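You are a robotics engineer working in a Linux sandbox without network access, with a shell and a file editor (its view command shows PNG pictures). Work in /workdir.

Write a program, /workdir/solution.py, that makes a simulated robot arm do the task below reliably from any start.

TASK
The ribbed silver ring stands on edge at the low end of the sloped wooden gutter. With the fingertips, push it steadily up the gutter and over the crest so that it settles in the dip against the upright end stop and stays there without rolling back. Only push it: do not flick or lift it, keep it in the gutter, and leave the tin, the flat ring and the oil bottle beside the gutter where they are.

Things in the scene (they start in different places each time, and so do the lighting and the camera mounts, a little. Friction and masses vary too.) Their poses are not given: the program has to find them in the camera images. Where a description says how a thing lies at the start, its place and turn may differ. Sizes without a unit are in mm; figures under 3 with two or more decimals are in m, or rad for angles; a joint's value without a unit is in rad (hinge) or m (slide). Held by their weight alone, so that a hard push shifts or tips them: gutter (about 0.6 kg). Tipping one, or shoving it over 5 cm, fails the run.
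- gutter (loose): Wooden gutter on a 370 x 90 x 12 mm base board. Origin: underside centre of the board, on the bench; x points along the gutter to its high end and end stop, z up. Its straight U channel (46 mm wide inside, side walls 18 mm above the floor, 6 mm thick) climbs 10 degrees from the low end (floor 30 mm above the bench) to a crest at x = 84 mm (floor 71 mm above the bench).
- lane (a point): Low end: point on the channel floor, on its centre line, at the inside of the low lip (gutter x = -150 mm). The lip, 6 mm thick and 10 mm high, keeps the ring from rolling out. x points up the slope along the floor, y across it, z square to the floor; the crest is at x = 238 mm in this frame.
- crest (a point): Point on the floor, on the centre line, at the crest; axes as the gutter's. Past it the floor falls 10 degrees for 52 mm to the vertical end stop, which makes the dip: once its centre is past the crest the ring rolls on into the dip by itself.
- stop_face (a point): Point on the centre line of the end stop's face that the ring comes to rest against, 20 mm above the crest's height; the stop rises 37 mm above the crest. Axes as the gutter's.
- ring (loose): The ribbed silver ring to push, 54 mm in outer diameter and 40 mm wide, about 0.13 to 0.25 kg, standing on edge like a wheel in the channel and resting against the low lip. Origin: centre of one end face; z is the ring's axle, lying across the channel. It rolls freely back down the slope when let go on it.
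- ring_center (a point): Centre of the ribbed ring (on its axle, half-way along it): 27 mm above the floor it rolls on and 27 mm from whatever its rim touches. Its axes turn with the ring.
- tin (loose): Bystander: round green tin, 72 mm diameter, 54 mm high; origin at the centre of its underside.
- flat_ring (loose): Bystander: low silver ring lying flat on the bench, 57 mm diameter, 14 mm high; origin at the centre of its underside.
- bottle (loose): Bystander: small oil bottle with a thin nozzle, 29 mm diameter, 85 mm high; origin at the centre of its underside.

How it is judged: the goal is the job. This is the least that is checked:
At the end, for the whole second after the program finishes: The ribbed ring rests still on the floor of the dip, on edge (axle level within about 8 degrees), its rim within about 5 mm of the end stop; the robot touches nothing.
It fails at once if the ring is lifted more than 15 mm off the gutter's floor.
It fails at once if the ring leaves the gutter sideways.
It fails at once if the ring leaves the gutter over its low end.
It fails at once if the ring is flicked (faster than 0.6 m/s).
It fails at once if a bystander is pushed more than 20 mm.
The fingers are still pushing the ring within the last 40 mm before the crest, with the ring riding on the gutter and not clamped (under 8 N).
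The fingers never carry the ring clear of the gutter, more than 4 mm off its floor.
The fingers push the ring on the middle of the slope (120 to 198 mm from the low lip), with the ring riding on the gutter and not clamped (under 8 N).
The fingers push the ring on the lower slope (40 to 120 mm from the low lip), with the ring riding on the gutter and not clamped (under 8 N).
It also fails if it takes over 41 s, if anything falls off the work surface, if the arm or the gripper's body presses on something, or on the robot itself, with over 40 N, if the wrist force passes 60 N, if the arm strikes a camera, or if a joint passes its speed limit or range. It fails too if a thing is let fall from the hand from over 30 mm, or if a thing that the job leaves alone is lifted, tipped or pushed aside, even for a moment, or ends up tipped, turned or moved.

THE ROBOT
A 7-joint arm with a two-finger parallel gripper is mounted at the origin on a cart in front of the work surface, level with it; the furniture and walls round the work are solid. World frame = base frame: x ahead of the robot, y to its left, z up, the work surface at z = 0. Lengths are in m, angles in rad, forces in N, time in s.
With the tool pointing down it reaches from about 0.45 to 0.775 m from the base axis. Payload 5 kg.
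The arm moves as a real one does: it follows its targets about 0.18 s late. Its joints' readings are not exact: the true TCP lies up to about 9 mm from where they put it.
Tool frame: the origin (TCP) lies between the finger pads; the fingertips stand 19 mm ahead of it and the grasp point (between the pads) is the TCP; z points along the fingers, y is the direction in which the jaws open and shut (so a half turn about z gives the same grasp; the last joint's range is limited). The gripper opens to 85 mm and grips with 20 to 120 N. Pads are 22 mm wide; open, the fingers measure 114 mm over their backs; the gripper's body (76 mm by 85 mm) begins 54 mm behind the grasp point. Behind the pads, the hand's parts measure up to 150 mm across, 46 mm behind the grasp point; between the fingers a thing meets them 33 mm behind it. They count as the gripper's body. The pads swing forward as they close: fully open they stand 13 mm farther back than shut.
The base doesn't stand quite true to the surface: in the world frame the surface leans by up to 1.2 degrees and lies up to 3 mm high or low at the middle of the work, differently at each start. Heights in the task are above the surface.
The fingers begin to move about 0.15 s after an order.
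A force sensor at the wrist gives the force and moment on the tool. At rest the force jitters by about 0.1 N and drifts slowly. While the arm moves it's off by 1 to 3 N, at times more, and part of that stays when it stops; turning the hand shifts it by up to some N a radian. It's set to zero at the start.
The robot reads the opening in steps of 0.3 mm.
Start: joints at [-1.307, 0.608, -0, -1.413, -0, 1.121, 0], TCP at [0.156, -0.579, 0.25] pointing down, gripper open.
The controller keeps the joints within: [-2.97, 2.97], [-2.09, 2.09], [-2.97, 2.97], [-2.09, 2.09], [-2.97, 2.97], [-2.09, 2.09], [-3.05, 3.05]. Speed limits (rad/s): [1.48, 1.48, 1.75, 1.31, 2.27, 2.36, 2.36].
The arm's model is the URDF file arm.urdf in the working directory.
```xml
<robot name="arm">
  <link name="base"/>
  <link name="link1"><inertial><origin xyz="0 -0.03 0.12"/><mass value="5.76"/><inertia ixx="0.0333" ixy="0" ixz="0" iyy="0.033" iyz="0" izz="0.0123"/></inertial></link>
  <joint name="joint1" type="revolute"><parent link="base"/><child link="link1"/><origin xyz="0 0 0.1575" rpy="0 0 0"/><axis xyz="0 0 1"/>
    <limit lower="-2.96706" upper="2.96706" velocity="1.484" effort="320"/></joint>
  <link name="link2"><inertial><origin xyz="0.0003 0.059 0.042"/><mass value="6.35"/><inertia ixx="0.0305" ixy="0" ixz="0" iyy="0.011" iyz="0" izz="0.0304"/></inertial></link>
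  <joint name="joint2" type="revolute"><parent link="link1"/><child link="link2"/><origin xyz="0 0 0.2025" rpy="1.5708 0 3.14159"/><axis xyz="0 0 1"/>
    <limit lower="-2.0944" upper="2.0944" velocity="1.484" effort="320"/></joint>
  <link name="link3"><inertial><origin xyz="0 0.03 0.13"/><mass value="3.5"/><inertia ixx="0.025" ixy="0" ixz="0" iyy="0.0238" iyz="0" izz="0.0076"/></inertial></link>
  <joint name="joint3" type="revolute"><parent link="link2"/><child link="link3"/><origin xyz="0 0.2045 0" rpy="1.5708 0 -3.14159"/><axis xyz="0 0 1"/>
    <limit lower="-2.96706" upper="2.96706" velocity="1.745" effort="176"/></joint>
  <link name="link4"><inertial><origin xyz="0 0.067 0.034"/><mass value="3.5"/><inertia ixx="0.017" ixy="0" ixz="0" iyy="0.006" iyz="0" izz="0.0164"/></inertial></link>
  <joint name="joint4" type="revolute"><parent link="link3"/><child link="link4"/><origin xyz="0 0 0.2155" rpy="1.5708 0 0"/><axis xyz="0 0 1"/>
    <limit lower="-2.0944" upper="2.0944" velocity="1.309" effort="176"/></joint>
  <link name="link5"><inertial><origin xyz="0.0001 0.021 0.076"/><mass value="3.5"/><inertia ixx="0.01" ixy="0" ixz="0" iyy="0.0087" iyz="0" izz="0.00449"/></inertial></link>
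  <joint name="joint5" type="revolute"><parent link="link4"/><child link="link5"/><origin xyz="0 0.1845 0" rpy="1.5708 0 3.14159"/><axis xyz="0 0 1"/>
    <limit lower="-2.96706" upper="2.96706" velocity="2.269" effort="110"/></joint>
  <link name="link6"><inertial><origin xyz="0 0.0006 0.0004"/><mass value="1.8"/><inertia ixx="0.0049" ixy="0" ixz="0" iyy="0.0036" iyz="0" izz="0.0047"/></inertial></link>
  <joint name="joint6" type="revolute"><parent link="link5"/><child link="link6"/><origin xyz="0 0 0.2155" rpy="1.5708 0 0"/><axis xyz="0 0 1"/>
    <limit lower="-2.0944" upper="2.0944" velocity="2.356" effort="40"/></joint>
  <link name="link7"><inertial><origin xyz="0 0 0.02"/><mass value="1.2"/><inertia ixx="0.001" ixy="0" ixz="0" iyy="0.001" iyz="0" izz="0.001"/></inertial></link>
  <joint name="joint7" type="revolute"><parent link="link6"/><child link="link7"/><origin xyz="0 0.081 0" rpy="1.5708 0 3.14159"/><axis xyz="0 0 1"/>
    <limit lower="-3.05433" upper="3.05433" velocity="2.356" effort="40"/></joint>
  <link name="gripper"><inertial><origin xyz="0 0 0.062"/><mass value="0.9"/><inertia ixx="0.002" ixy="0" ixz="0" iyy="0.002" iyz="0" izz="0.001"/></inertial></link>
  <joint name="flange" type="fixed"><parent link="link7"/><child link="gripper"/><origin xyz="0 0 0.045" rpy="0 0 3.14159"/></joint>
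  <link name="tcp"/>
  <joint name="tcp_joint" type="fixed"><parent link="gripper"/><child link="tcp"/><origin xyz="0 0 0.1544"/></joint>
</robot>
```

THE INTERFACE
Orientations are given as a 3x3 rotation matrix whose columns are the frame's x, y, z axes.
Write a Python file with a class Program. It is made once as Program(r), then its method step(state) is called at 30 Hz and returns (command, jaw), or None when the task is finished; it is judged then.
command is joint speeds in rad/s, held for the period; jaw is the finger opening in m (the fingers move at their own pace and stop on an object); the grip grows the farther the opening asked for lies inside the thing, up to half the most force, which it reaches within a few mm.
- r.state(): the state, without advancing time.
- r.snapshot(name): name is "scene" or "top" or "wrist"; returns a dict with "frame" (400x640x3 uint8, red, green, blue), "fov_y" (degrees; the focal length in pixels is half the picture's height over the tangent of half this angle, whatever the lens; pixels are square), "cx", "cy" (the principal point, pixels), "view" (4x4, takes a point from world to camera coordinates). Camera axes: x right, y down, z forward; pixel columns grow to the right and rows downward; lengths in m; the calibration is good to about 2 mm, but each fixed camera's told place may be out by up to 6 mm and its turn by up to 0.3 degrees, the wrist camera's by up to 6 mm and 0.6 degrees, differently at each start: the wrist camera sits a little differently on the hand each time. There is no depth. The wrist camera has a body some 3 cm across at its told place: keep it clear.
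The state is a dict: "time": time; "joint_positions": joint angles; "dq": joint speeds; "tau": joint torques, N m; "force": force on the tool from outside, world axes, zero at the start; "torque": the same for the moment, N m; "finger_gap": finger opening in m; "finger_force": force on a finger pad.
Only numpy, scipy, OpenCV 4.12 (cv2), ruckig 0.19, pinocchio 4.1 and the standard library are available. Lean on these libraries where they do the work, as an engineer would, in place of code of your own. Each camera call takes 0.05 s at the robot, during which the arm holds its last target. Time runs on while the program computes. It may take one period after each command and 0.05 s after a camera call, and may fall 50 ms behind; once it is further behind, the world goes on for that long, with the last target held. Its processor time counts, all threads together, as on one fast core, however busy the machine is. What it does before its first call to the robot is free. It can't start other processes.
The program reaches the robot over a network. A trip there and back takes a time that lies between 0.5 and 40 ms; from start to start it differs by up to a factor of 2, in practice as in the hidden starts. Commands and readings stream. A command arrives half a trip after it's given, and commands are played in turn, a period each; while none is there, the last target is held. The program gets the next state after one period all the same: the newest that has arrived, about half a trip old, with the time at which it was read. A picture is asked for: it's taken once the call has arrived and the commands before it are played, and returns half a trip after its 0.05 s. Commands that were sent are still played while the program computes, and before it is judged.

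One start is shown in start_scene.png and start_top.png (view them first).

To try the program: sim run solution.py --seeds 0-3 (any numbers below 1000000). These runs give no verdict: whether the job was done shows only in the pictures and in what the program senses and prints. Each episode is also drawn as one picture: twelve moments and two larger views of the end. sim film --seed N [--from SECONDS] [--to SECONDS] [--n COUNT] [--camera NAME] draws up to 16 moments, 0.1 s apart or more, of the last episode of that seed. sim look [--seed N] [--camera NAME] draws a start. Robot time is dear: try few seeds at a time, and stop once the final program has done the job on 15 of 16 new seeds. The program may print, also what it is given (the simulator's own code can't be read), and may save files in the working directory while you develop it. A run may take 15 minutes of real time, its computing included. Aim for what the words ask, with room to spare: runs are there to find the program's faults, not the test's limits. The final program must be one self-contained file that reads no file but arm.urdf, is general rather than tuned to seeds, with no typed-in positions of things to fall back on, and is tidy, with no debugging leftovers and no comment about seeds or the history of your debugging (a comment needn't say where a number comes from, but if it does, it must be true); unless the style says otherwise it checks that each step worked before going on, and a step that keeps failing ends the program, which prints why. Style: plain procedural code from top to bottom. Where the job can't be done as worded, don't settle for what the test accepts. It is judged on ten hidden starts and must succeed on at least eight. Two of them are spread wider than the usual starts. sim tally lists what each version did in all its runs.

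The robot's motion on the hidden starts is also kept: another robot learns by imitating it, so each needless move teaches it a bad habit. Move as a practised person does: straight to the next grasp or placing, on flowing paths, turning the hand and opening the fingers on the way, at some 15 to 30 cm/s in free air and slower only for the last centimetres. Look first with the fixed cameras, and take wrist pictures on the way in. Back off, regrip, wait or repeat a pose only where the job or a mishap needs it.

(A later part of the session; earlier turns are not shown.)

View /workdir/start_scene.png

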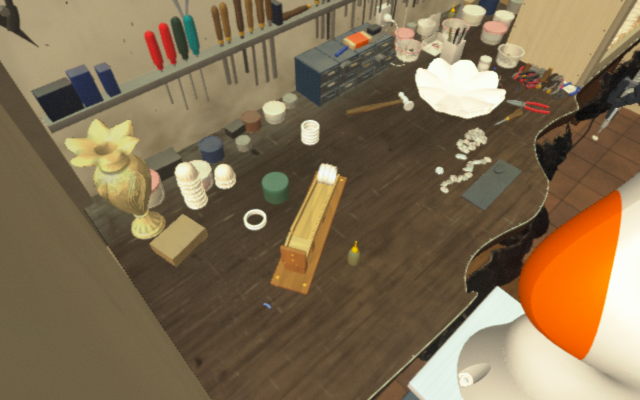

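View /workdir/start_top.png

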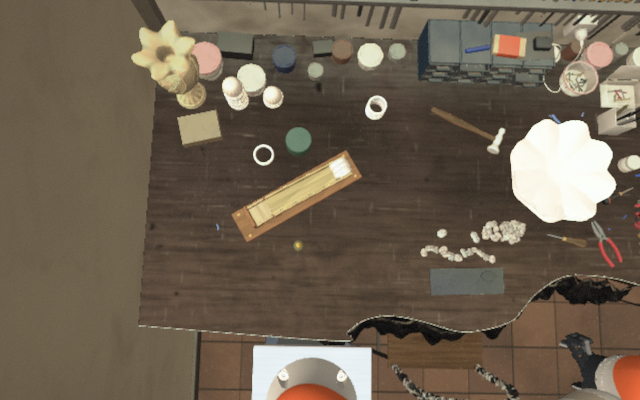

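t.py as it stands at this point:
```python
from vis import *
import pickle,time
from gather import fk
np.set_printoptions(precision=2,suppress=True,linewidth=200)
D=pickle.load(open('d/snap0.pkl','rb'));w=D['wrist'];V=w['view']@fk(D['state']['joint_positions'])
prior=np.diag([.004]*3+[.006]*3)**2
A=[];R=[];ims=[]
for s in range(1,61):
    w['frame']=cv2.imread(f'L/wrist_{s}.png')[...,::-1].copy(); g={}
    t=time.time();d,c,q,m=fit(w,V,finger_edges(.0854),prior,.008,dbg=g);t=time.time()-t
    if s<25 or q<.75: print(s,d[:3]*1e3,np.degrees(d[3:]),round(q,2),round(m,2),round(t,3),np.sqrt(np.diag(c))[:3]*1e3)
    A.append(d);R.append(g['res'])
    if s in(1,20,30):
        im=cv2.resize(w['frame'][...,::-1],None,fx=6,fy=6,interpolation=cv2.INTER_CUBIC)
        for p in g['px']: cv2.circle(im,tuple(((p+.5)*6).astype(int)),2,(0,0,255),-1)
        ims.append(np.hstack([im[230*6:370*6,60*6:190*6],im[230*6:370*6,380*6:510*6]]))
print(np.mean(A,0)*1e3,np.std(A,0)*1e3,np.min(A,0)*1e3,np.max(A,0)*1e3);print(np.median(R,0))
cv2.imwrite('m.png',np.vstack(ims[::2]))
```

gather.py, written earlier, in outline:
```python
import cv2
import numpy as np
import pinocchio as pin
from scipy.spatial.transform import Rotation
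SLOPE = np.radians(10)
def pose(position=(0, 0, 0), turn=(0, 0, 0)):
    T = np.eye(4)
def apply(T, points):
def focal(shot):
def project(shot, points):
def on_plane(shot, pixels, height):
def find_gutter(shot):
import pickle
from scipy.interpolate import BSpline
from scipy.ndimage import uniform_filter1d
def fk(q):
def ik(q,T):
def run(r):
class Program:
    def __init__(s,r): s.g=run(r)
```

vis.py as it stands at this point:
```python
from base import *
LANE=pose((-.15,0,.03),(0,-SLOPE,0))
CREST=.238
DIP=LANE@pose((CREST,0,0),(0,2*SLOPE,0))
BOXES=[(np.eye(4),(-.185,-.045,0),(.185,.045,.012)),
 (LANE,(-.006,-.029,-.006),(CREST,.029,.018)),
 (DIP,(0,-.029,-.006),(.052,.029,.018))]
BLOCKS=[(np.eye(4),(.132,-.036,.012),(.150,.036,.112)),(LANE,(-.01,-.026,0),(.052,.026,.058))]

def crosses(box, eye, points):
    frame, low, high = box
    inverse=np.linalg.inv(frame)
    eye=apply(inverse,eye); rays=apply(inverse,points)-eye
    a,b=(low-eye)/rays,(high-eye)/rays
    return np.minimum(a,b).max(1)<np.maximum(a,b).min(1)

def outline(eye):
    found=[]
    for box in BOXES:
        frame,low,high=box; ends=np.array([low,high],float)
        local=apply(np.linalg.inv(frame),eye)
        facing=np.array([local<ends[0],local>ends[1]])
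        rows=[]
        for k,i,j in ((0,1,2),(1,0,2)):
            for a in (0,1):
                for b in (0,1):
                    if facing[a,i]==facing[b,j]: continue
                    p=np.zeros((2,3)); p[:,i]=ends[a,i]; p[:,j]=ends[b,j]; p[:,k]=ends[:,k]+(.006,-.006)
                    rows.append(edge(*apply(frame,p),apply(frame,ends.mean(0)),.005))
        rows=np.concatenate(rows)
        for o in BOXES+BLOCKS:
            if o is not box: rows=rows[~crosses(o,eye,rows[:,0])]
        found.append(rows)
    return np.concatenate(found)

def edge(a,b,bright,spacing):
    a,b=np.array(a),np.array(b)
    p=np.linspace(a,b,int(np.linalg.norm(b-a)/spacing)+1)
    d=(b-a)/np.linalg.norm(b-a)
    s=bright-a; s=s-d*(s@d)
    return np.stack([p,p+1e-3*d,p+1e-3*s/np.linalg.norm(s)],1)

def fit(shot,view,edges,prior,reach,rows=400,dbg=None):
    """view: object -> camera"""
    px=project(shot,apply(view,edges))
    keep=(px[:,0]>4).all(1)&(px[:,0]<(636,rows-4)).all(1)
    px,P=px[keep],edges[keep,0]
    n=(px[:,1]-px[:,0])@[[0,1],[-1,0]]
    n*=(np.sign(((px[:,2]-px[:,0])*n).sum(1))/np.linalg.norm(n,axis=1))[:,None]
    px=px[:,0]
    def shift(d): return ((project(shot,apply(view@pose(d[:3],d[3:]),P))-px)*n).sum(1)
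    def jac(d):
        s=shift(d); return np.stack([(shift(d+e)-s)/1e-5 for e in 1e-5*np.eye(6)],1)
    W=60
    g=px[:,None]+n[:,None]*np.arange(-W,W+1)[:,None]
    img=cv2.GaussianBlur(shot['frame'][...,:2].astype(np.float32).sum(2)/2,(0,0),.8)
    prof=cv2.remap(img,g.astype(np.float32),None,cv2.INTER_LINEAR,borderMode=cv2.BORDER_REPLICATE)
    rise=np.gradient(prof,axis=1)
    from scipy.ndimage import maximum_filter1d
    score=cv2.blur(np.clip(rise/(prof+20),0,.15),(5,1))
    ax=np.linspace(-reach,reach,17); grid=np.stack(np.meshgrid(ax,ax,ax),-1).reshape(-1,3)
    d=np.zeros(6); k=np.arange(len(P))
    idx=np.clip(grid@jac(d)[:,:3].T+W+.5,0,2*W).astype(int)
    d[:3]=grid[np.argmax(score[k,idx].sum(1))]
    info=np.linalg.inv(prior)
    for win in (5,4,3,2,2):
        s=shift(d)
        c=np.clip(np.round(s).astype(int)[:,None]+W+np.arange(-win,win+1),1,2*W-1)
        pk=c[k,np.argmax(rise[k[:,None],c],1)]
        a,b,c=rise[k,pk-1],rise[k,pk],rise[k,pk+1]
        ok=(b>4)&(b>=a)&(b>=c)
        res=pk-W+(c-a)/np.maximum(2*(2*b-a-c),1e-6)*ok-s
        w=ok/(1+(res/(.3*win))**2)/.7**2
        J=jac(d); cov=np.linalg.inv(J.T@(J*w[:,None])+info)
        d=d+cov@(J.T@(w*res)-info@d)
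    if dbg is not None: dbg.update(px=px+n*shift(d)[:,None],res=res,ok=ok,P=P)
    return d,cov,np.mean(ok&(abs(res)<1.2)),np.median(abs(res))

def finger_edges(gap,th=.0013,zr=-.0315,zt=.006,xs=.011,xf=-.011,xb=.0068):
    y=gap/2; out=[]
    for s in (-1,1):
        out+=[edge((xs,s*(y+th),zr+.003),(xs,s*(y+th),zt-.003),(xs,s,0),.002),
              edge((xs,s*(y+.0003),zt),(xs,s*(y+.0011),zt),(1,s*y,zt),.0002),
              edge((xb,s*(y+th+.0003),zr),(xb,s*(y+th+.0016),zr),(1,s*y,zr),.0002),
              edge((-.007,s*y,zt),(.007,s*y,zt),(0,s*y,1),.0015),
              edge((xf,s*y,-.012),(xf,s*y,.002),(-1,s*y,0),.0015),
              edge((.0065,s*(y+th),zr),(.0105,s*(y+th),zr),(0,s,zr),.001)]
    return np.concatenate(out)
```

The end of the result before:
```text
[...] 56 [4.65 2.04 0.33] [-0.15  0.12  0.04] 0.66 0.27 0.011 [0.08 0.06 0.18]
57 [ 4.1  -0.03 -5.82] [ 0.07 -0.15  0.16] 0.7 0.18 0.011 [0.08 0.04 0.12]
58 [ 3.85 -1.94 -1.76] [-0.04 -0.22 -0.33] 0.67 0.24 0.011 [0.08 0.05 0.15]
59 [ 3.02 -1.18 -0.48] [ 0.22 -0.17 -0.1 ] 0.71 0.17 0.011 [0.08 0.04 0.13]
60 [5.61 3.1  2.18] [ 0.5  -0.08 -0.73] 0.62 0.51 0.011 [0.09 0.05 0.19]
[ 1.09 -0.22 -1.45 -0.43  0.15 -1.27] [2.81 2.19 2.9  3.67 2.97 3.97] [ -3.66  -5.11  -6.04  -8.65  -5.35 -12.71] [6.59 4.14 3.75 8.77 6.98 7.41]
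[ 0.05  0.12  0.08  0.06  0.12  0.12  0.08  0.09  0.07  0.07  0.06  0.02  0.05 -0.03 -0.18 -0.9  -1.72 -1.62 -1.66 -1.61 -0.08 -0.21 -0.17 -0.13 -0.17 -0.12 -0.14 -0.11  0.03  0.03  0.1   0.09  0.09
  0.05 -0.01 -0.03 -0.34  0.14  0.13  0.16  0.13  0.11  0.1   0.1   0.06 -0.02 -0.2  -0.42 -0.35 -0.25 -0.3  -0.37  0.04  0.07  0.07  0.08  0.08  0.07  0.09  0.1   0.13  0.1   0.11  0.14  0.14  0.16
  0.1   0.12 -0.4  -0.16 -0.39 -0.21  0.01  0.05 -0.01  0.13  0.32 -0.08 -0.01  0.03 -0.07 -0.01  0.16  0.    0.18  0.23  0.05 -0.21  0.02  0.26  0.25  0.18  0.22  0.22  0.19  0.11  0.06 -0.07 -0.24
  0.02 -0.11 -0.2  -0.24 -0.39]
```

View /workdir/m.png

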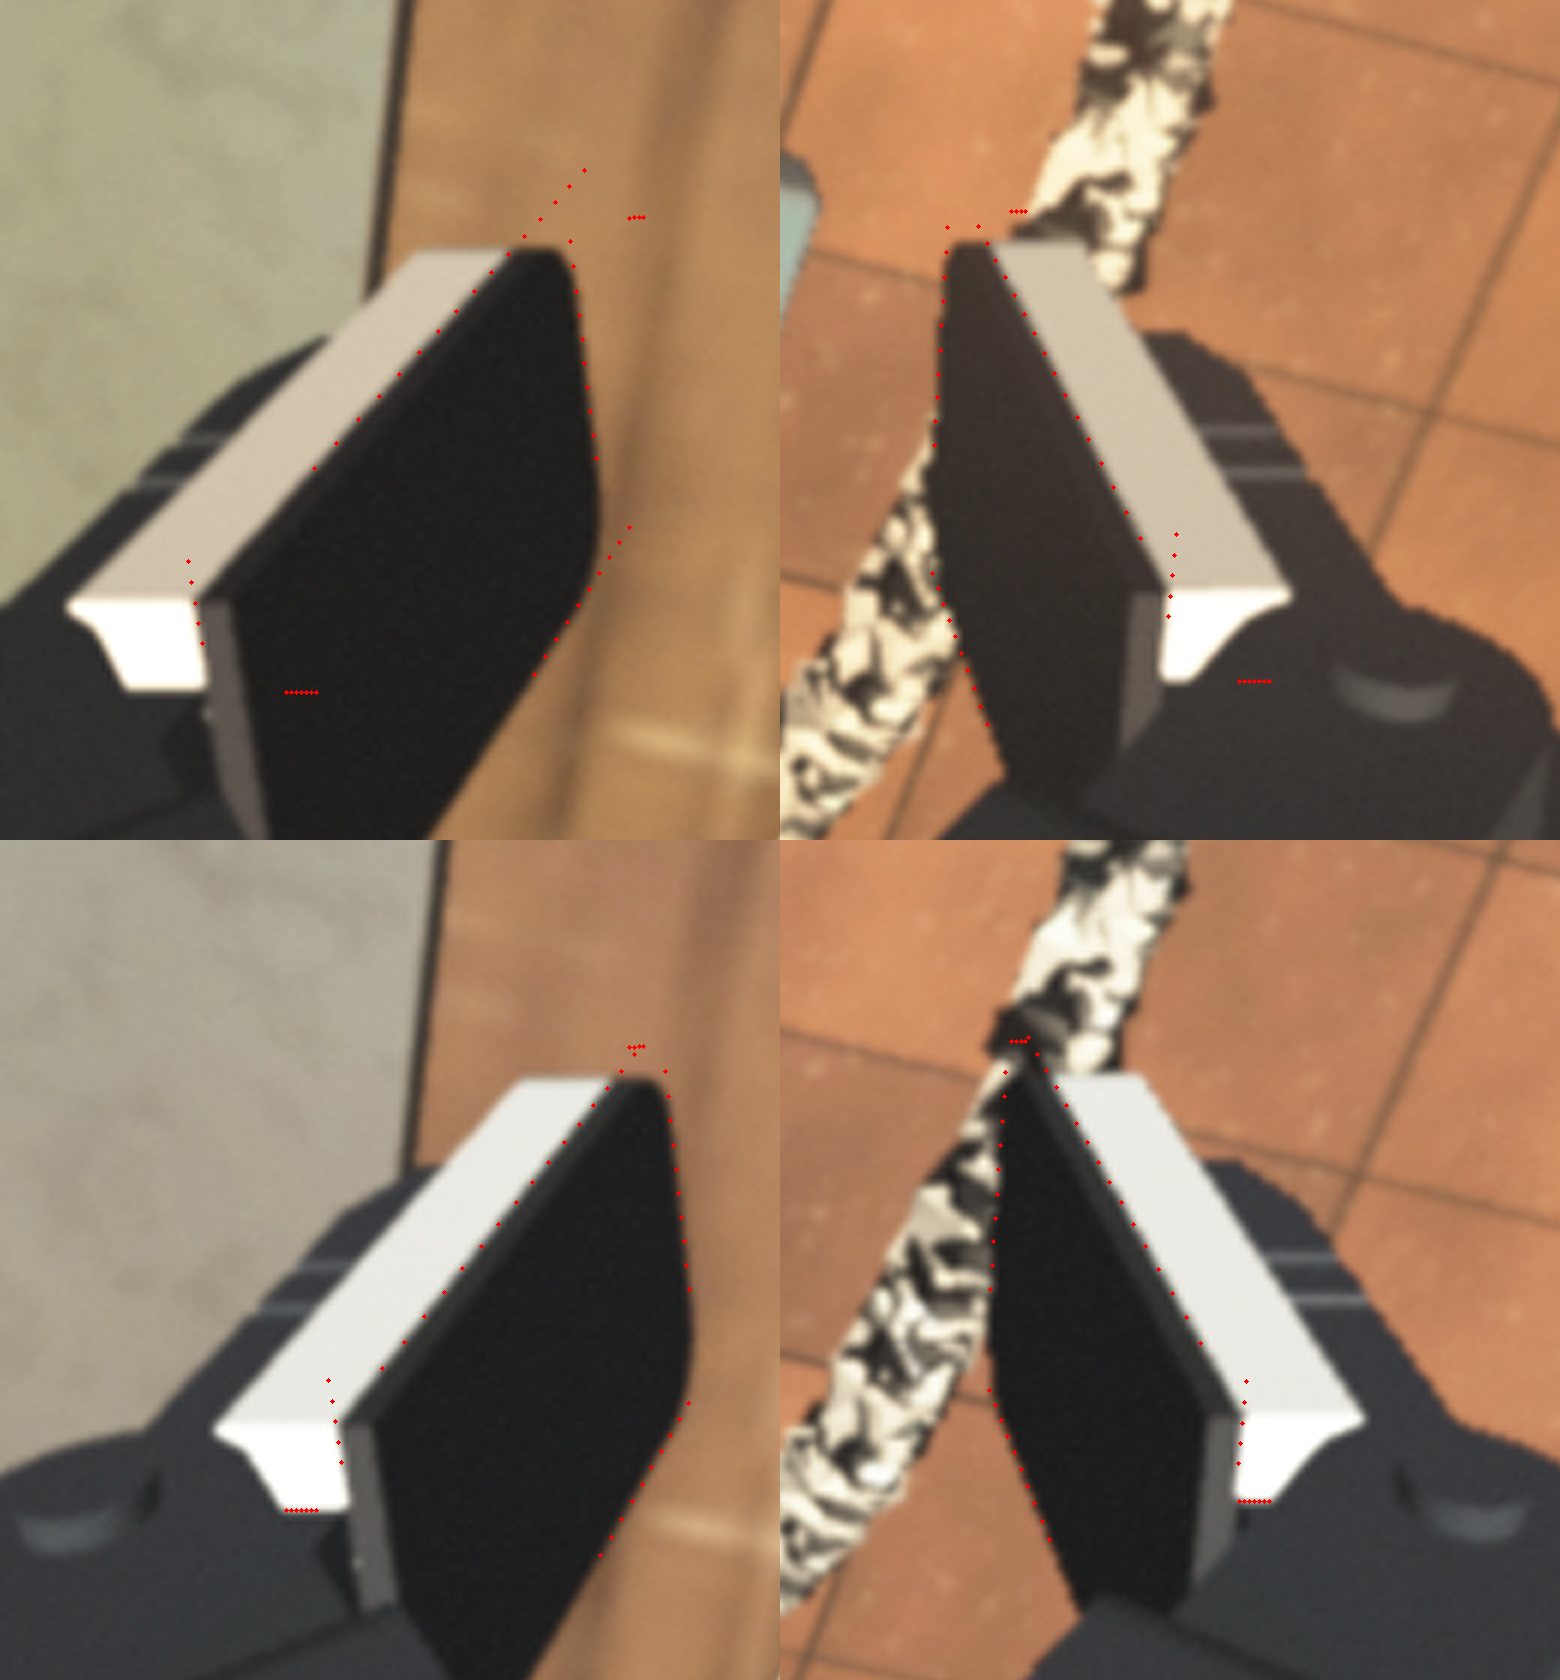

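```bash
cd /workdir; python3 - <<'E'
s=open('vis.py').read()
a=s.index("def fit(");b=s.index("def finger_edges")
s=s[:a]+'''def fit(shot,view,edges,prior,reach,rows=400,dbg=None):
    px=project(shot,apply(view,edges))
    keep=(px[:,0]>4).all(1)&(px[:,0]<(636,rows-4)).all(1)
    px,P=px[keep],edges[keep,0]
    n=(px[:,1]-px[:,0])@[[0,1],[-1,0]]
    n*=(np.sign(((px[:,2]-px[:,0])*n).sum(1))/np.linalg.norm(n,axis=1))[:,None]
    def pix(d): return project(shot,apply(view@pose(d[:3],d[3:]),P))
    img=cv2.GaussianBlur(shot['frame'][...,0].astype(np.float32),(0,0),.8)
    def sample(im,g): return cv2.remap(im,g.astype(np.float32),None,cv2.INTER_LINEAR,borderMode=cv2.BORDER_REPLICATE)
    ax=np.linspace(-reach,reach,15); grid=np.stack(np.meshgrid(ax,ax,ax[1::2]),-1).reshape(-1,3)
    g=project(shot,apply(view,P)+grid[:,None])
    hi,lo=sample(img,g+3*n),sample(img,g-3*n)
    d=np.zeros(6); k=np.arange(len(P))
    d[:3]=grid[np.argmax(np.clip((hi-lo)/(hi+lo+20),0,.4).sum(1))]@view[:3,:3]
    info=np.linalg.inv(prior)
    for win in (6,5,4,3,3):
        p=pix(d)
        rise=np.gradient(sample(img,p[:,None]+n[:,None]*np.arange(-win-1,win+2)[:,None]),axis=1)[:,1:-1]
        pk=1+np.argmax(rise[:,1:-1],1)
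        a,b,c=rise[k,pk-1],rise[k,pk],rise[k,pk+1]
        ok=(b>4)&(b>=a)&(b>=c)
        res=pk-win+(c-a)/np.maximum(2*(2*b-a-c),1e-6)*ok
        w=ok/(1+(res/(.25*win))**2)/.7**2
        J=np.stack([((pix(d+e)-p)*n).sum(1)/1e-5 for e in 1e-5*np.eye(6)],1); cov=np.linalg.inv(J.T@(J*w[:,None])+info)
        d=d+cov@(J.T@(w*res)-info@d)
    if dbg is not None: dbg.update(px=pix(d),res=res,ok=ok,P=P)
    return d,cov,np.mean(ok&(abs(res)<1.2)),np.median(abs(res))

'''+s[b:]
open('vis.py','w').write(s)
E
python3 t.py
```

View /workdir/m.png

```text
1 [-1.48 -3.79 -2.63] [ 0.1  -0.02 -0.18] 0.88 0.13 0.016 [0.08 0.03 0.1 ]
2 [-3.47  1.04 -0.86] [-0.33  0.2   0.22] 0.88 0.19 0.015 [0.08 0.03 0.11]
3 [ 1.21  0.49 -4.37] [ 0.12 -0.21 -0.04] 0.9 0.16 0.015 [0.07 0.03 0.09]
4 [2.01 0.3  3.  ] [ 0.05  0.11 -0.37] 0.86 0.21 0.012 [0.08 0.03 0.11]
5 [5.09 1.7  0.92] [-0.14  0.28  0.18] 0.85 0.24 0.015 [0.08 0.04 0.12]
6 [ 0.64  2.1  -6.13] [ 0.08 -0.11 -0.14] 0.9 0.21 0.012 [0.07 0.03 0.09]
7 [ 0.74 -1.47 -3.02] [-0.14  0.02 -0.37] 0.91 0.17 0.012 [0.06 0.03 0.1 ]
8 [-0.49 -1.89 -2.88] [-0.33  0.17  0.24] 0.88 0.18 0.012 [0.08 0.03 0.1 ]
9 [ 0.76  2.65 -3.4 ] [-0.18  0.23  0.02] 0.87 0.28 0.012 [0.07 0.03 0.1 ]
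10 [-2.62 -3.48  1.12] [ 0.19 -0.01 -0.18] 0.86 0.1 0.014 [0.08 0.03 0.11]
11 [-3.81  1.84  0.43] [-0.51  0.11  0.04] 0.88 0.17 0.014 [0.08 0.03 0.11]
12 [ 2.82 -0.14 -5.54] [ 0.14 -0.02  0.13] 0.9 0.16 0.012 [0.06 0.03 0.09]
13 [ 0.74  3.18 -4.34] [-0.38  0.41  0.01] 0.85 0.18 0.013 [0.07 0.03 0.1 ]
14 [-1.66  1.71 -2.84] [ 0.1   0.18 -0.  ] 0.88 0.16 0.012 [0.07 0.03 0.09]
15 [ 1.87 -5.12 -5.37] [ 0.13 -0.22  0.01] 0.86 0.19 0.012 [0.08 0.03 0.1 ]
16 [-2.17 -0.8  -4.83] [-0.25  0.1   0.09] 0.85 0.19 0.012 [0.08 0.03 0.1 ]
17 [ 4.38 -0.78 -5.48] [-0.3   0.04  0.35] 0.86 0.18 0.013 [0.07 0.03 0.1 ]
18 [-2.46  1.16 -5.86] [-0.18  0.06  0.26] 0.88 0.15 0.012 [0.07 0.03 0.09]
19 [-0.54 -2.79 -1.73] [-0.11  0.47  0.35] 0.88 0.17 0.015 [0.07 0.03 0.1 ]
20 [ 1.07  0.52 -4.06] [ 0.08 -0.35 -0.11] 0.88 0.09 0.013 [0.07 0.03 0.09]
21 [ 2.7   0.33 -3.12] [-0.37  0.2  -0.08] 0.88 0.16 0.014 [0.08 0.03 0.1 ]
22 [-1.39  0.97  0.17] [-0.16  0.26 -0.32] 0.88 0.2 0.011 [0.07 0.03 0.11]
23 [-0.33  0.77 -6.46] [-0.26  0.08  0.17] 0.87 0.18 0.012 [0.07 0.03 0.09]
24 [ 5.44 -4.29  0.33] [ 0.18  0.39 -0.32] 0.84 0.21 0.012 [0.08 0.03 0.11]
[ 1.06 -0.19 -1.79 -1.4   2.38 -0.17] [2.79 2.2  2.74 3.76 3.52 3.81] [-3.81 -5.12 -6.46 -9.47 -6.1  -8.45] [6.28 4.48 3.11 4.87 9.54 6.78]
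[ 0.27  0.25  0.24  0.21  0.21  0.21  0.17  0.16  0.14  0.14  0.11  0.1   0.1   0.09 -0.01 -2.   -2.   -2.   -2.   -2.   -0.03 -0.12 -0.17 -0.18 -0.19 -0.18 -0.18  0.01  0.08  0.08  0.09  0.08  0.07
  0.06  0.05  0.05 -0.13  0.03  0.06  0.09  0.08  0.11  0.12  0.11  0.12  0.12 -0.   -2.   -0.2  -0.23 -0.25 -0.24  0.21  0.21  0.18  0.19  0.16  0.16  0.14  0.15  0.14  0.15  0.14  0.11  0.12  0.1
 -0.06 -1.96 -1.5  -1.82 -1.39 -1.36 -0.17 -0.25 -0.28 -0.24 -0.13  0.06  0.48  0.    0.07  0.06  0.03  0.08  0.12  0.13  0.09  0.18 -0.05  0.12  0.11  0.13  0.11  0.1   0.11  0.1   0.11  0.1  -0.01
 -2.   -0.23 -0.31 -0.31 -0.26]
```

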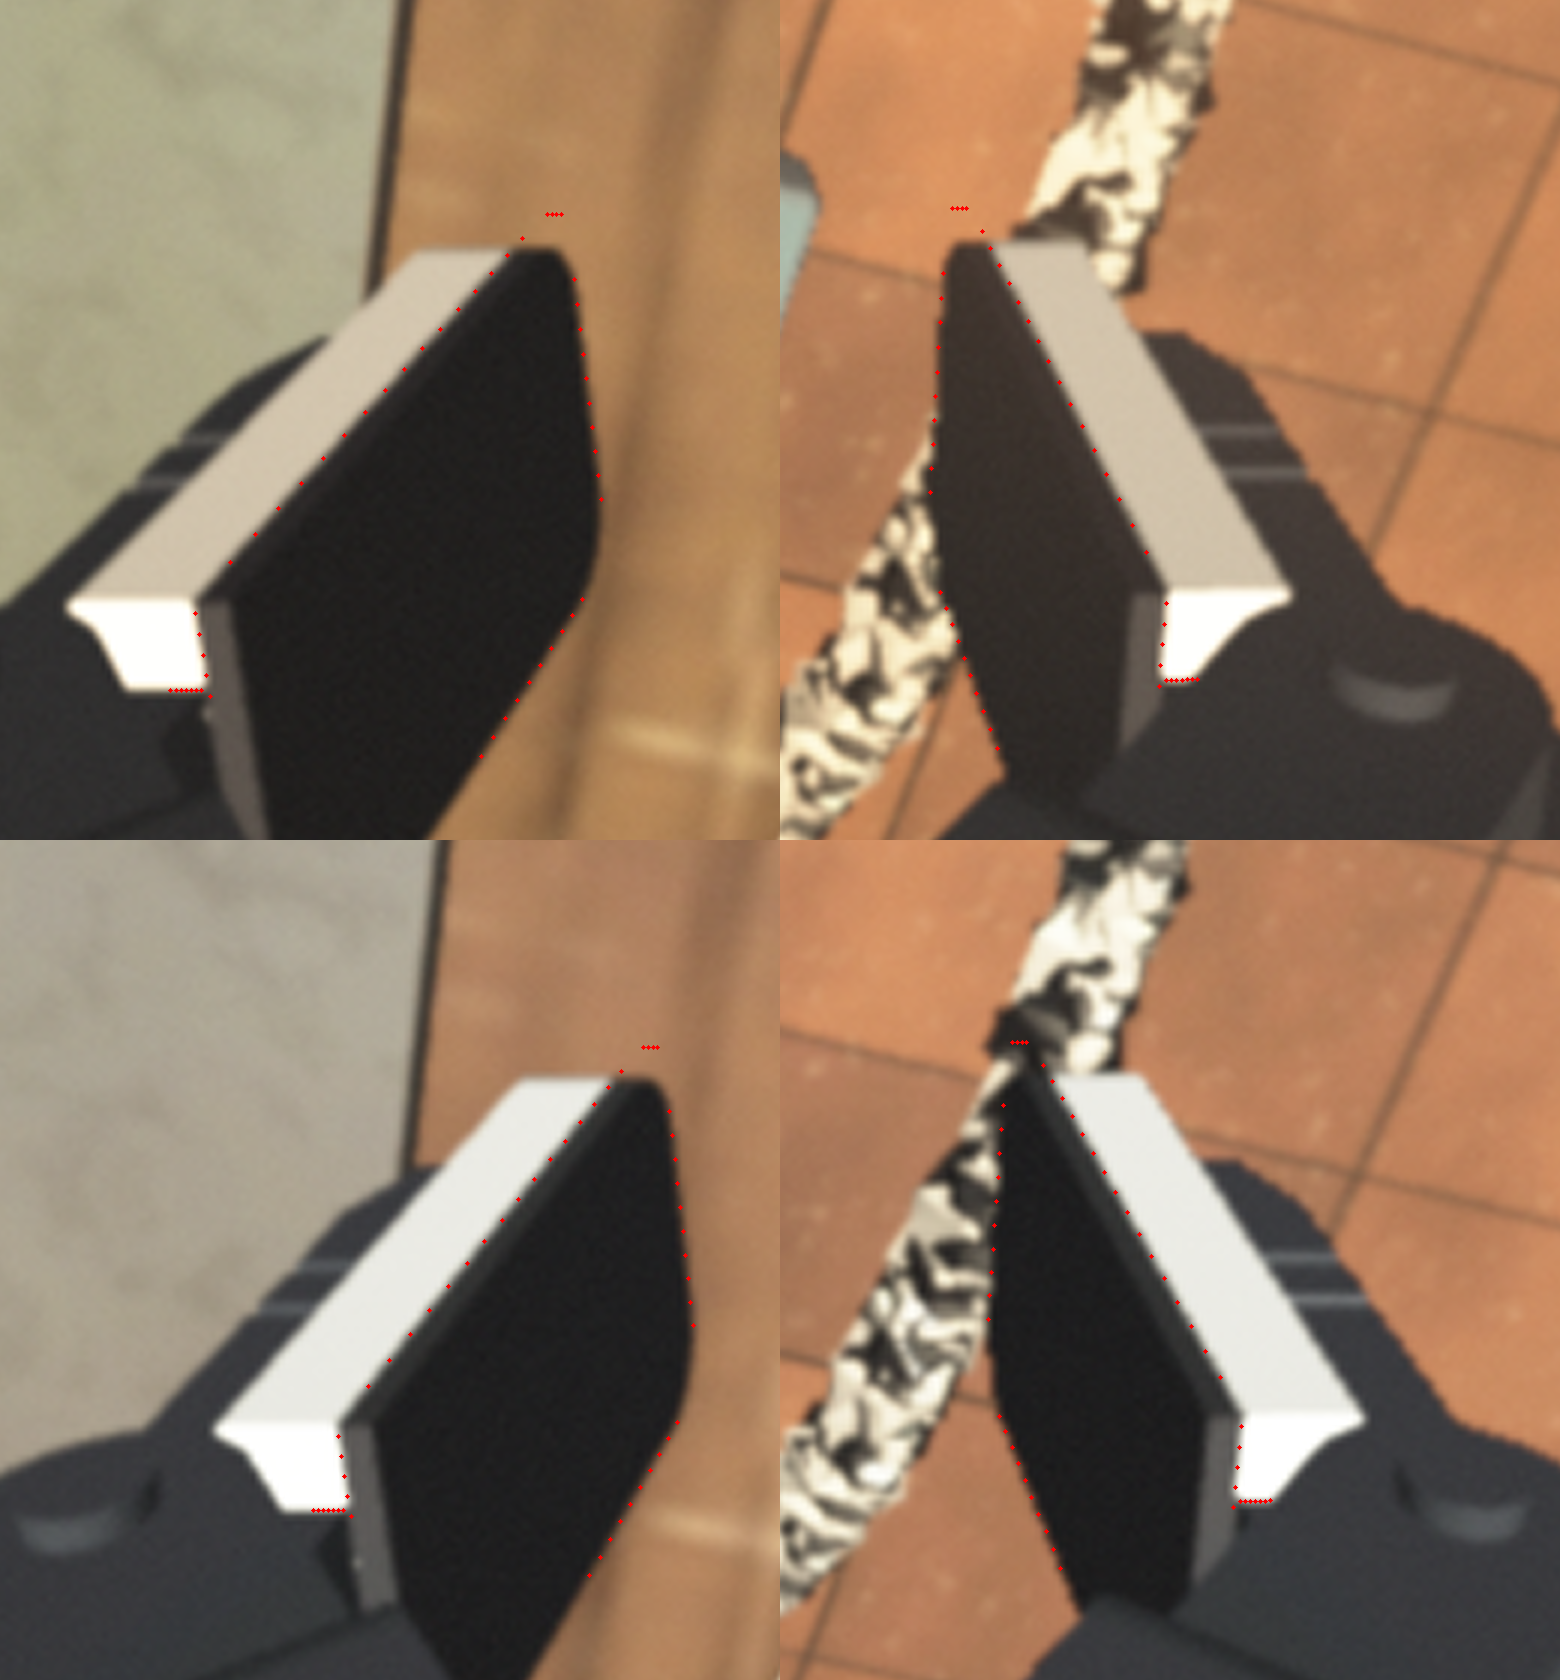

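```bash
cd /workdir; cat > t2.py <<'E'
from vis import *
import pickle,glob
from scipy.optimize import least_squares
np.set_printoptions(precision=4,suppress=True,linewidth=200)
for fn in sorted(glob.glob('d/g_*')):
  L=pickle.load(open(fn,'rb')); S=L['shots']
  for a,b in ((S[0],S[1]),(S[1],S[2]),(S[3],S[4]),(S[2],S[3])):
    f=focal(a);c=np.array([a['cx'],a['cy']])
    def prep(s):
        g=cv2.cvtColor(s['frame'],cv2.COLOR_RGB2GRAY).astype('f4'); m=(g>140)|(s['frame'][...,1].astype(int)>s['frame'][...,0]-8); m[250:,200:360]=1;m[300:]=1
        h=cv2.GaussianBlur(g,(0,0),1.2)/cv2.GaussianBlur(g,(0,0),6)
        return np.clip(128+700*(h-1),0,255).astype('u1'),1-cv2.dilate(m.astype('u1'),np.ones((41,41)))
    (A,ma),(B,mb)=prep(a),prep(b)
    q=np.array([[0,0],[640,0],[640,400],[0,400.]]);H=cv2.getPerspectiveTransform(q.astype('f4'),project(b,apply(b['view'],np.c_[on_plane(a,q,0),np.zeros(4)])).astype('f4'))
    Bw=cv2.warpPerspective(B,H,(640,400),flags=cv2.WARP_INVERSE_MAP|1);mw=cv2.erode(cv2.warpPerspective(mb,H,(640,400),flags=cv2.WARP_INVERSE_MAP),np.ones((21,21)))
    p=cv2.goodFeaturesToTrack(A,250,.02,10,mask=ma*mw,blockSize=9)
    if p is None or len(p)<30: continue
    p2,st,_=cv2.calcOpticalFlowPyrLK(A,Bw,p,None,winSize=(25,25),maxLevel=2)
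    p2=cv2.perspectiveTransform(p2,H);p=(p[:,0]-c)/f;p2=(p2[:,0]-c)/f
    H0,i=cv2.findHomography(p,p2,cv2.RANSAC,3/f);i=i[:,0]>0;p=p[i];p2=p2[i]
    def r(x):
        u=lambda p:p*(1+x[8]*(p*p).sum(1,keepdims=True))
        return ((cv2.perspectiveTransform(u(p)[:,None],np.r_[x[:8],1].reshape(3,3))[:,0]-u(p2))*f).ravel()
    o=least_squares(r,np.r_[H0.ravel()[:8],0],loss='cauchy',f_scale=.3);print(fn,len(p),'undistort k',o.x[8].round(4),np.median(abs(o.fun)).round(2))
E
python3 t2.py
```

```text
d/g_122.pkl 233 undistort k -0.0019 0.15
d/g_122.pkl 126 undistort k 0.0059 0.17
d/g_122.pkl 206 undistort k 0.0008 0.11
d/g_60.pkl 135 undistort k 0.0031 0.1
d/g_60.pkl 96 undistort k 0.0019 0.14
d/g_60.pkl 186 undistort k -0.0015 0.12
d/g_96.pkl 173 undistort k -0.0004 0.08
d/g_96.pkl 221 undistort k -0.0042 0.15
d/g_96.pkl 150 undistort k 0.0013 0.09
d/g_96.pkl 26 undistort k -0.001 0.17
```

```bash
cd /workdir; python3 - <<'E'
s=open('vis.py').read()
s=s.replace("edge((xs,s*(y+.0003),zt),(xs,s*(y+.0011),zt),(1,s*y,zt),.0002),\n","").replace("y=gap/2;","y=gap/2+.0006;").replace("zt-.003","zt-.005").replace("edge((.0065,","edge((.0074,").replace("(xf,s*y,.002)","(xf,s*y,.0)").replace("-.007,s*y,zt),(.007","-.006,s*y,zt),(.006")
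open('vis.py','w').write(s)
E
python3 t.py | tail -8
cat > t3.py <<'E'
from vis import *
import pickle,glob,time
from gather import fk
np.set_printoptions(precision=2,suppress=True,linewidth=200)
cols=[]
for fn in sorted(glob.glob('d/g_*')):
    L=pickle.load(open(fn,'rb')); G=L['G']; V=L['wrist']['view']@fk(L['q0'])
    d,c,q,m=fit(L['wrist'],V,finger_edges(.0854),np.diag([.004]*3+[.006]*3)**2,.008)
    fix=V@pose(d[:3],d[3:])@np.linalg.inv(V); print(fn,d[:3]*1e3,q)
    ims=[]
    for i,s in enumerate([L['top'],L['scene']]+L['shots']):
        view=(fix if i>1 else np.eye(4))@s['view']@G; g={}
        t=time.time()
        d,c,q,m=fit(s,view,outline(np.linalg.inv(view)[:3,3]),np.diag([.01]*3+[.012]*3)**2,.02,240 if i>1 else 400,g)
        t=time.time()-t
        D=pose(d[:3],d[3:]); lo=np.array([-.15,0,.04]);hi=np.array([.07,0,.08])
        print(i,'low',(apply(D,lo)-lo)*1e3,'crest',(apply(D,hi)-hi)*1e3,np.degrees(d[3:]),'sd',np.degrees(np.sqrt(np.diag(c))[3:]),len(g['px']),round(q,2),round(m,2),round(t,3))
        if i in (1,3,5):
            im=s['frame'][...,::-1].copy()
            for p,o in zip(g['px'],g['ok']&(abs(g['res'])<1.2)): cv2.circle(im,tuple(p.round().astype(int)),1,(0,255,0) if o else (255,0,255),-1)
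            ims.append(im)
    cols.append(np.vstack(ims))
    st=L['st'];T=np.array([s['time'] for s in st]);P=np.array([fk(s['joint_positions'])[:3,3] for s in st])
    print('end err',(fk(L['q'][-1])[:3,3]-P[-1])*1e3,st[-1]['finger_gap'],st[-1]['finger_force'])
print(np.diff(T)[60:190]);print((np.linalg.norm(np.diff(P,axis=0),axis=1)/np.diff(T)*1e3)[60:190].round())
print(np.array([s['force'] for s in st])[::15])
cv2.imwrite('m.png',np.hstack(cols))
E
python3 t3.py
```

View /workdir/m.png

```text
21 [ 1.89  0.21 -1.72] [-0.4   0.35 -0.1 ] 0.99 0.35 0.014 [0.08 0.03 0.11]
22 [-2.26  0.87  1.63] [-0.21  0.45 -0.36] 0.97 0.41 0.008 [0.09 0.04 0.11]
23 [-1.21  0.69 -5.22] [-0.35  0.09  0.15] 0.94 0.36 0.008 [0.08 0.03 0.1 ]
24 [ 4.65 -4.46  1.79] [ 0.11  0.47 -0.37] 0.94 0.39 0.008 [0.09 0.04 0.11]
[ 0.22 -0.29 -0.42 -2.73  4.24 -0.78] [2.84 2.23 2.78 3.56 3.02 3.84] [-4.74 -5.29 -5.22 -9.83 -3.55 -8.46] [ 5.52  4.41  4.56  2.88 10.4   6.68]
[ 0.58  0.54  0.51  0.47  0.44  0.45  0.39  0.38  0.35  0.35  0.29  0.28  0.28  0.25  0.19 -0.08 -0.21 -0.28 -0.3  -0.29 -0.29 -0.29  0.41  0.42  0.43  0.43  0.45  0.43  0.42  0.42  0.43  0.41  0.44
  0.45  0.47  0.51  0.46  0.51  0.47  0.52  0.05 -0.03 -0.05 -0.03  0.53  0.45  0.42  0.4   0.36  0.33  0.29  0.27  0.26  0.24  0.21  0.17  0.16  0.15 -0.01 -0.13 -0.24 -0.28 -0.26 -0.19 -0.08  0.25
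  0.45  0.58  0.47  0.47  0.54  0.5   0.47  0.47  0.58  0.48  0.49  0.51  0.49  0.52  0.5   0.48  0.54  0.53 -0.01 -0.11 -0.1  -0.1 ]
d/g_122.pkl [-2.34 -3.96 -1.26] 0.9886363636363636
0 low [ -0.35  -1.52 -11.43] crest [ -0.27  -1.75 -11.89] [-0.1   0.12 -0.08] sd [0.68 0.66 0.12] 172 1.0 0.24 0.018
1 low [-19.76  -7.69 -17.5 ] crest [-20.07  -8.05 -15.81] [ 0.89 -0.44  0.07] sd [0.35 0.4  0.12] 146 1.0 0.06 0.015
2 low [-14.02  -3.3   -4.68] crest [-14.04  -5.22  -4.61] [ 0.12 -0.02 -0.48] sd [0.64 0.66 0.15] 51 1.0 0.05 0.008
3 low [-14.55  -2.58  -2.35] crest [-14.48  -4.47  -2.77] [ 0.    0.11 -0.49] sd [0.66 0.45 0.09] 76 1.0 0.07 0.008
4 low [ 0.09 -2.52 -1.78] crest [ 0.21 -4.49 -2.5 ] [ 0.    0.19 -0.51] sd [0.69 0.36 0.07] 64 1.0 0.05 0.007
5 low [-0.73 -2.37  0.25] crest [-0.55 -4.19 -0.84] [-0.71  0.28 -0.6 ] sd [0.2  0.37 0.07] 66 1.0 0.08 0.007
6 low [-0.   -3.24  0.13] crest [ 0.02 -5.39 -0.06] [ 0.    0.05 -0.56] sd [0.69 0.59 0.17] 37 1.0 0.06 0.005
7 low [-0.02 -3.38  0.15] crest [-0.01 -5.46  0.05] [ 0.    0.03 -0.54] sd [0.69 0.61 0.19] 34 1.0 0.06 0.005
end err [-0.02  0.05  0.02] 0.0021349999999999997 0.0
d/g_60.pkl [-4.4   0.95  0.51] 0.9772727272727273
0 low [-0.02 -2.61 -8.13] crest [-0.35 -2.15 -6.38] [ 0.38 -0.45  0.19] sd [0.42 0.65 0.16] 167 1.0 0.18 0.014
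1 low [  1.02  -4.01 -17.35] crest [  1.53  -6.66 -20.39] [ 0.22  0.79 -0.65] sd [0.6  0.46 0.37] 149 0.97 0.26 0.011
2 low [-5.66 -5.38 -3.33] crest [-5.83 -5.34 -2.44] [-0.03 -0.23  0.  ] sd [0.6  0.62 0.19] 51 1.0 0.07 0.006
3 low [-6.96 -5.65 -4.25] crest [-7.22 -6.3  -2.84] [-0.03 -0.37 -0.18] sd [0.64 0.49 0.1 ] 72 1.0 0.07 0.007
4 low [-8.29 -5.54 -5.01] crest [-8.62 -6.3  -3.23] [-0.01 -0.46 -0.2 ] sd [0.68 0.37 0.07] 80 1.0 0.06 0.007
5 low [-0.39 -5.03 -2.38] crest [-0.74 -5.71 -0.5 ] [ 0.   -0.49 -0.18] sd [0.69 0.36 0.07] 68 1.0 0.07 0.007
6 low [-0.09 -4.62  0.26] crest [-0.16 -5.2   0.66] [ 0.   -0.1  -0.15] sd [0.69 0.6  0.19] 34 1.0 0.06 0.005
7 low [-0.1  -4.54  0.34] crest [-0.18 -5.11  0.77] [ 0.   -0.11 -0.15] sd [0.69 0.61 0.2 ] 33 1.0 0.07 0.005
end err [0.04 0.04 0.02] 0.0021349999999999997 0.0
d/g_96.pkl [ 0.46  0.4  -2.93] 1.0
0 low [  0.37  -1.44 -13.26] crest [  0.37  -1.5  -13.25] [-0.31 -0.   -0.07] sd [0.68 0.67 0.11] 172 1.0 0.22 0.013
1 low [ -5.19 -14.39 -23.71] crest [ -4.34 -15.92 -28.73] [-0.5   1.31 -0.48] sd [0.47 0.44 0.2 ] 143 1.0 0.1 0.011
2 low [ 1.41 -5.62 -5.27] crest [ 1.41 -7.3  -5.3 ] [-0.17  0.01 -0.47] sd [0.59 0.62 0.19] 51 1.0 0.07 0.006
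3 low [ 1.39 -5.87 -7.47] crest [ 1.46 -8.24 -7.91] [-0.18  0.12 -0.65] sd [0.63 0.49 0.1 ] 71 1.0 0.07 0.007
4 low [ 0.14 -5.83 -7.42] crest [ 0.28 -8.41 -8.28] [-0.05  0.23 -0.68] sd [0.66 0.38 0.07] 78 1.0 0.07 0.007
5 low [ 0.3  -6.03 -4.87] crest [ 0.7  -9.13 -7.3 ] [ 0.01  0.63 -0.81] sd [0.69 0.37 0.07] 68 0.97 0.1 0.007
6 low [-0.16 -7.46 -7.92] crest [-0.22 -9.59 -7.66] [ 0.   -0.07 -0.55] sd [0.69 0.61 0.19] 36 0.94 0.1 0.005
7 low [-0.22 -7.66 -8.03] crest [-0.34 -9.55 -7.42] [ 0.   -0.16 -0.49] sd [0.69 0.62 0.21] 34 0.94 0.17 0.005
end err [0.02 0.06 0.03] 0.0021349999999999997 0.0
[0.03 0.03 0.03 0.03 0.03 0.03 0.03 0.03 0.03 0.03 0.03 0.03 0.03 0.03 0.03 0.03 0.03 0.03 0.03 0.03 0.03 0.03 0.1  0.03 0.03 0.03 0.03 0.03 0.03 0.03 0.03 0.03 0.09 0.03 0.03 0.03 0.03 0.03 0.03
 0.03 0.03 0.03 0.03 0.03 0.03 0.03 0.03 0.1  0.03 0.03 0.03 0.03 0.03 0.03 0.03 0.03 0.03 0.03 0.03 0.03 0.03 0.03 0.03 0.03 0.03 0.03 0.03 0.03 0.03 0.03 0.03 0.03 0.03 0.03 0.03 0.03 0.03 0.03
 0.03 0.03 0.03 0.03 0.03 0.03 0.03 0.03 0.03 0.03 0.03 0.03 0.03 0.03 0.03 0.03 0.03 0.03 0.03 0.03 0.03 0.03 0.03 0.03 0.03 0.03 0.03 0.03 0.03 0.03 0.03 0.03 0.03 0.03 0.03 0.03 0.03 0.1  0.03
 0.03 0.03 0.03 0.03 0.03 0.03 0.03 0.03 0.03 0.03 0.03 0.03 0.03]
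[194. 194. 193. 194. 196. 195. 196. 197. 196. 196. 198. 197. 197. 198. 199. 198. 199. 199. 200. 199. 201. 199. 193. 151. 125. 123. 132. 141. 149. 150. 150. 149. 140. 108.  95.  90.  92.  98.  99.
  99. 100.  98.  98.  95.  92.  91.  86.  82.  63.  53.  51.  58.  62.  66.  69.  74.  74.  77.  77.  78.  78.  79.  80.  79.  80.  80.  79.  80.  80.  79.  80.  81.  79.  81.  79.  81.  79.  79.
  81.  79.  81.  80.  81.  79.  81.  80.  80.  79.  80.  80.  80.  78.  82.  78.  81.  80.  80.  79.  80.  81.  79.  81.  80.  79.  82.  79.  79.  80.  80.  81.  80.  78.  82.  79.  80.  78.  61.
  50.  53.  58.  63.  67.  72.  74.  76.  78.  77.  79.  80.  79.]
[[ 0.09  0.09  0.04]
 [-1.28  0.04 -0.26]
 [-0.58 -0.45 -0.92]
 [ 1.45 -0.4   1.63]
 [-0.4  -0.49  0.46]
 [ 0.65 -0.22 -0.95]
 [ 1.13 -0.57 -0.31]
 [-0.06 -0.3  -0.34]
 [ 0.02 -0.16 -0.55]
 [-0.54  0.6  -0.98]
 [-0.07 -0.42  0.04]
 [-1.38 -0.03 -0.58]
 [-0.29 -1.1  -0.25]
 [ 0.05  0.04 -0.44]
 [ 0.11 -0.37 -0.56]]
```

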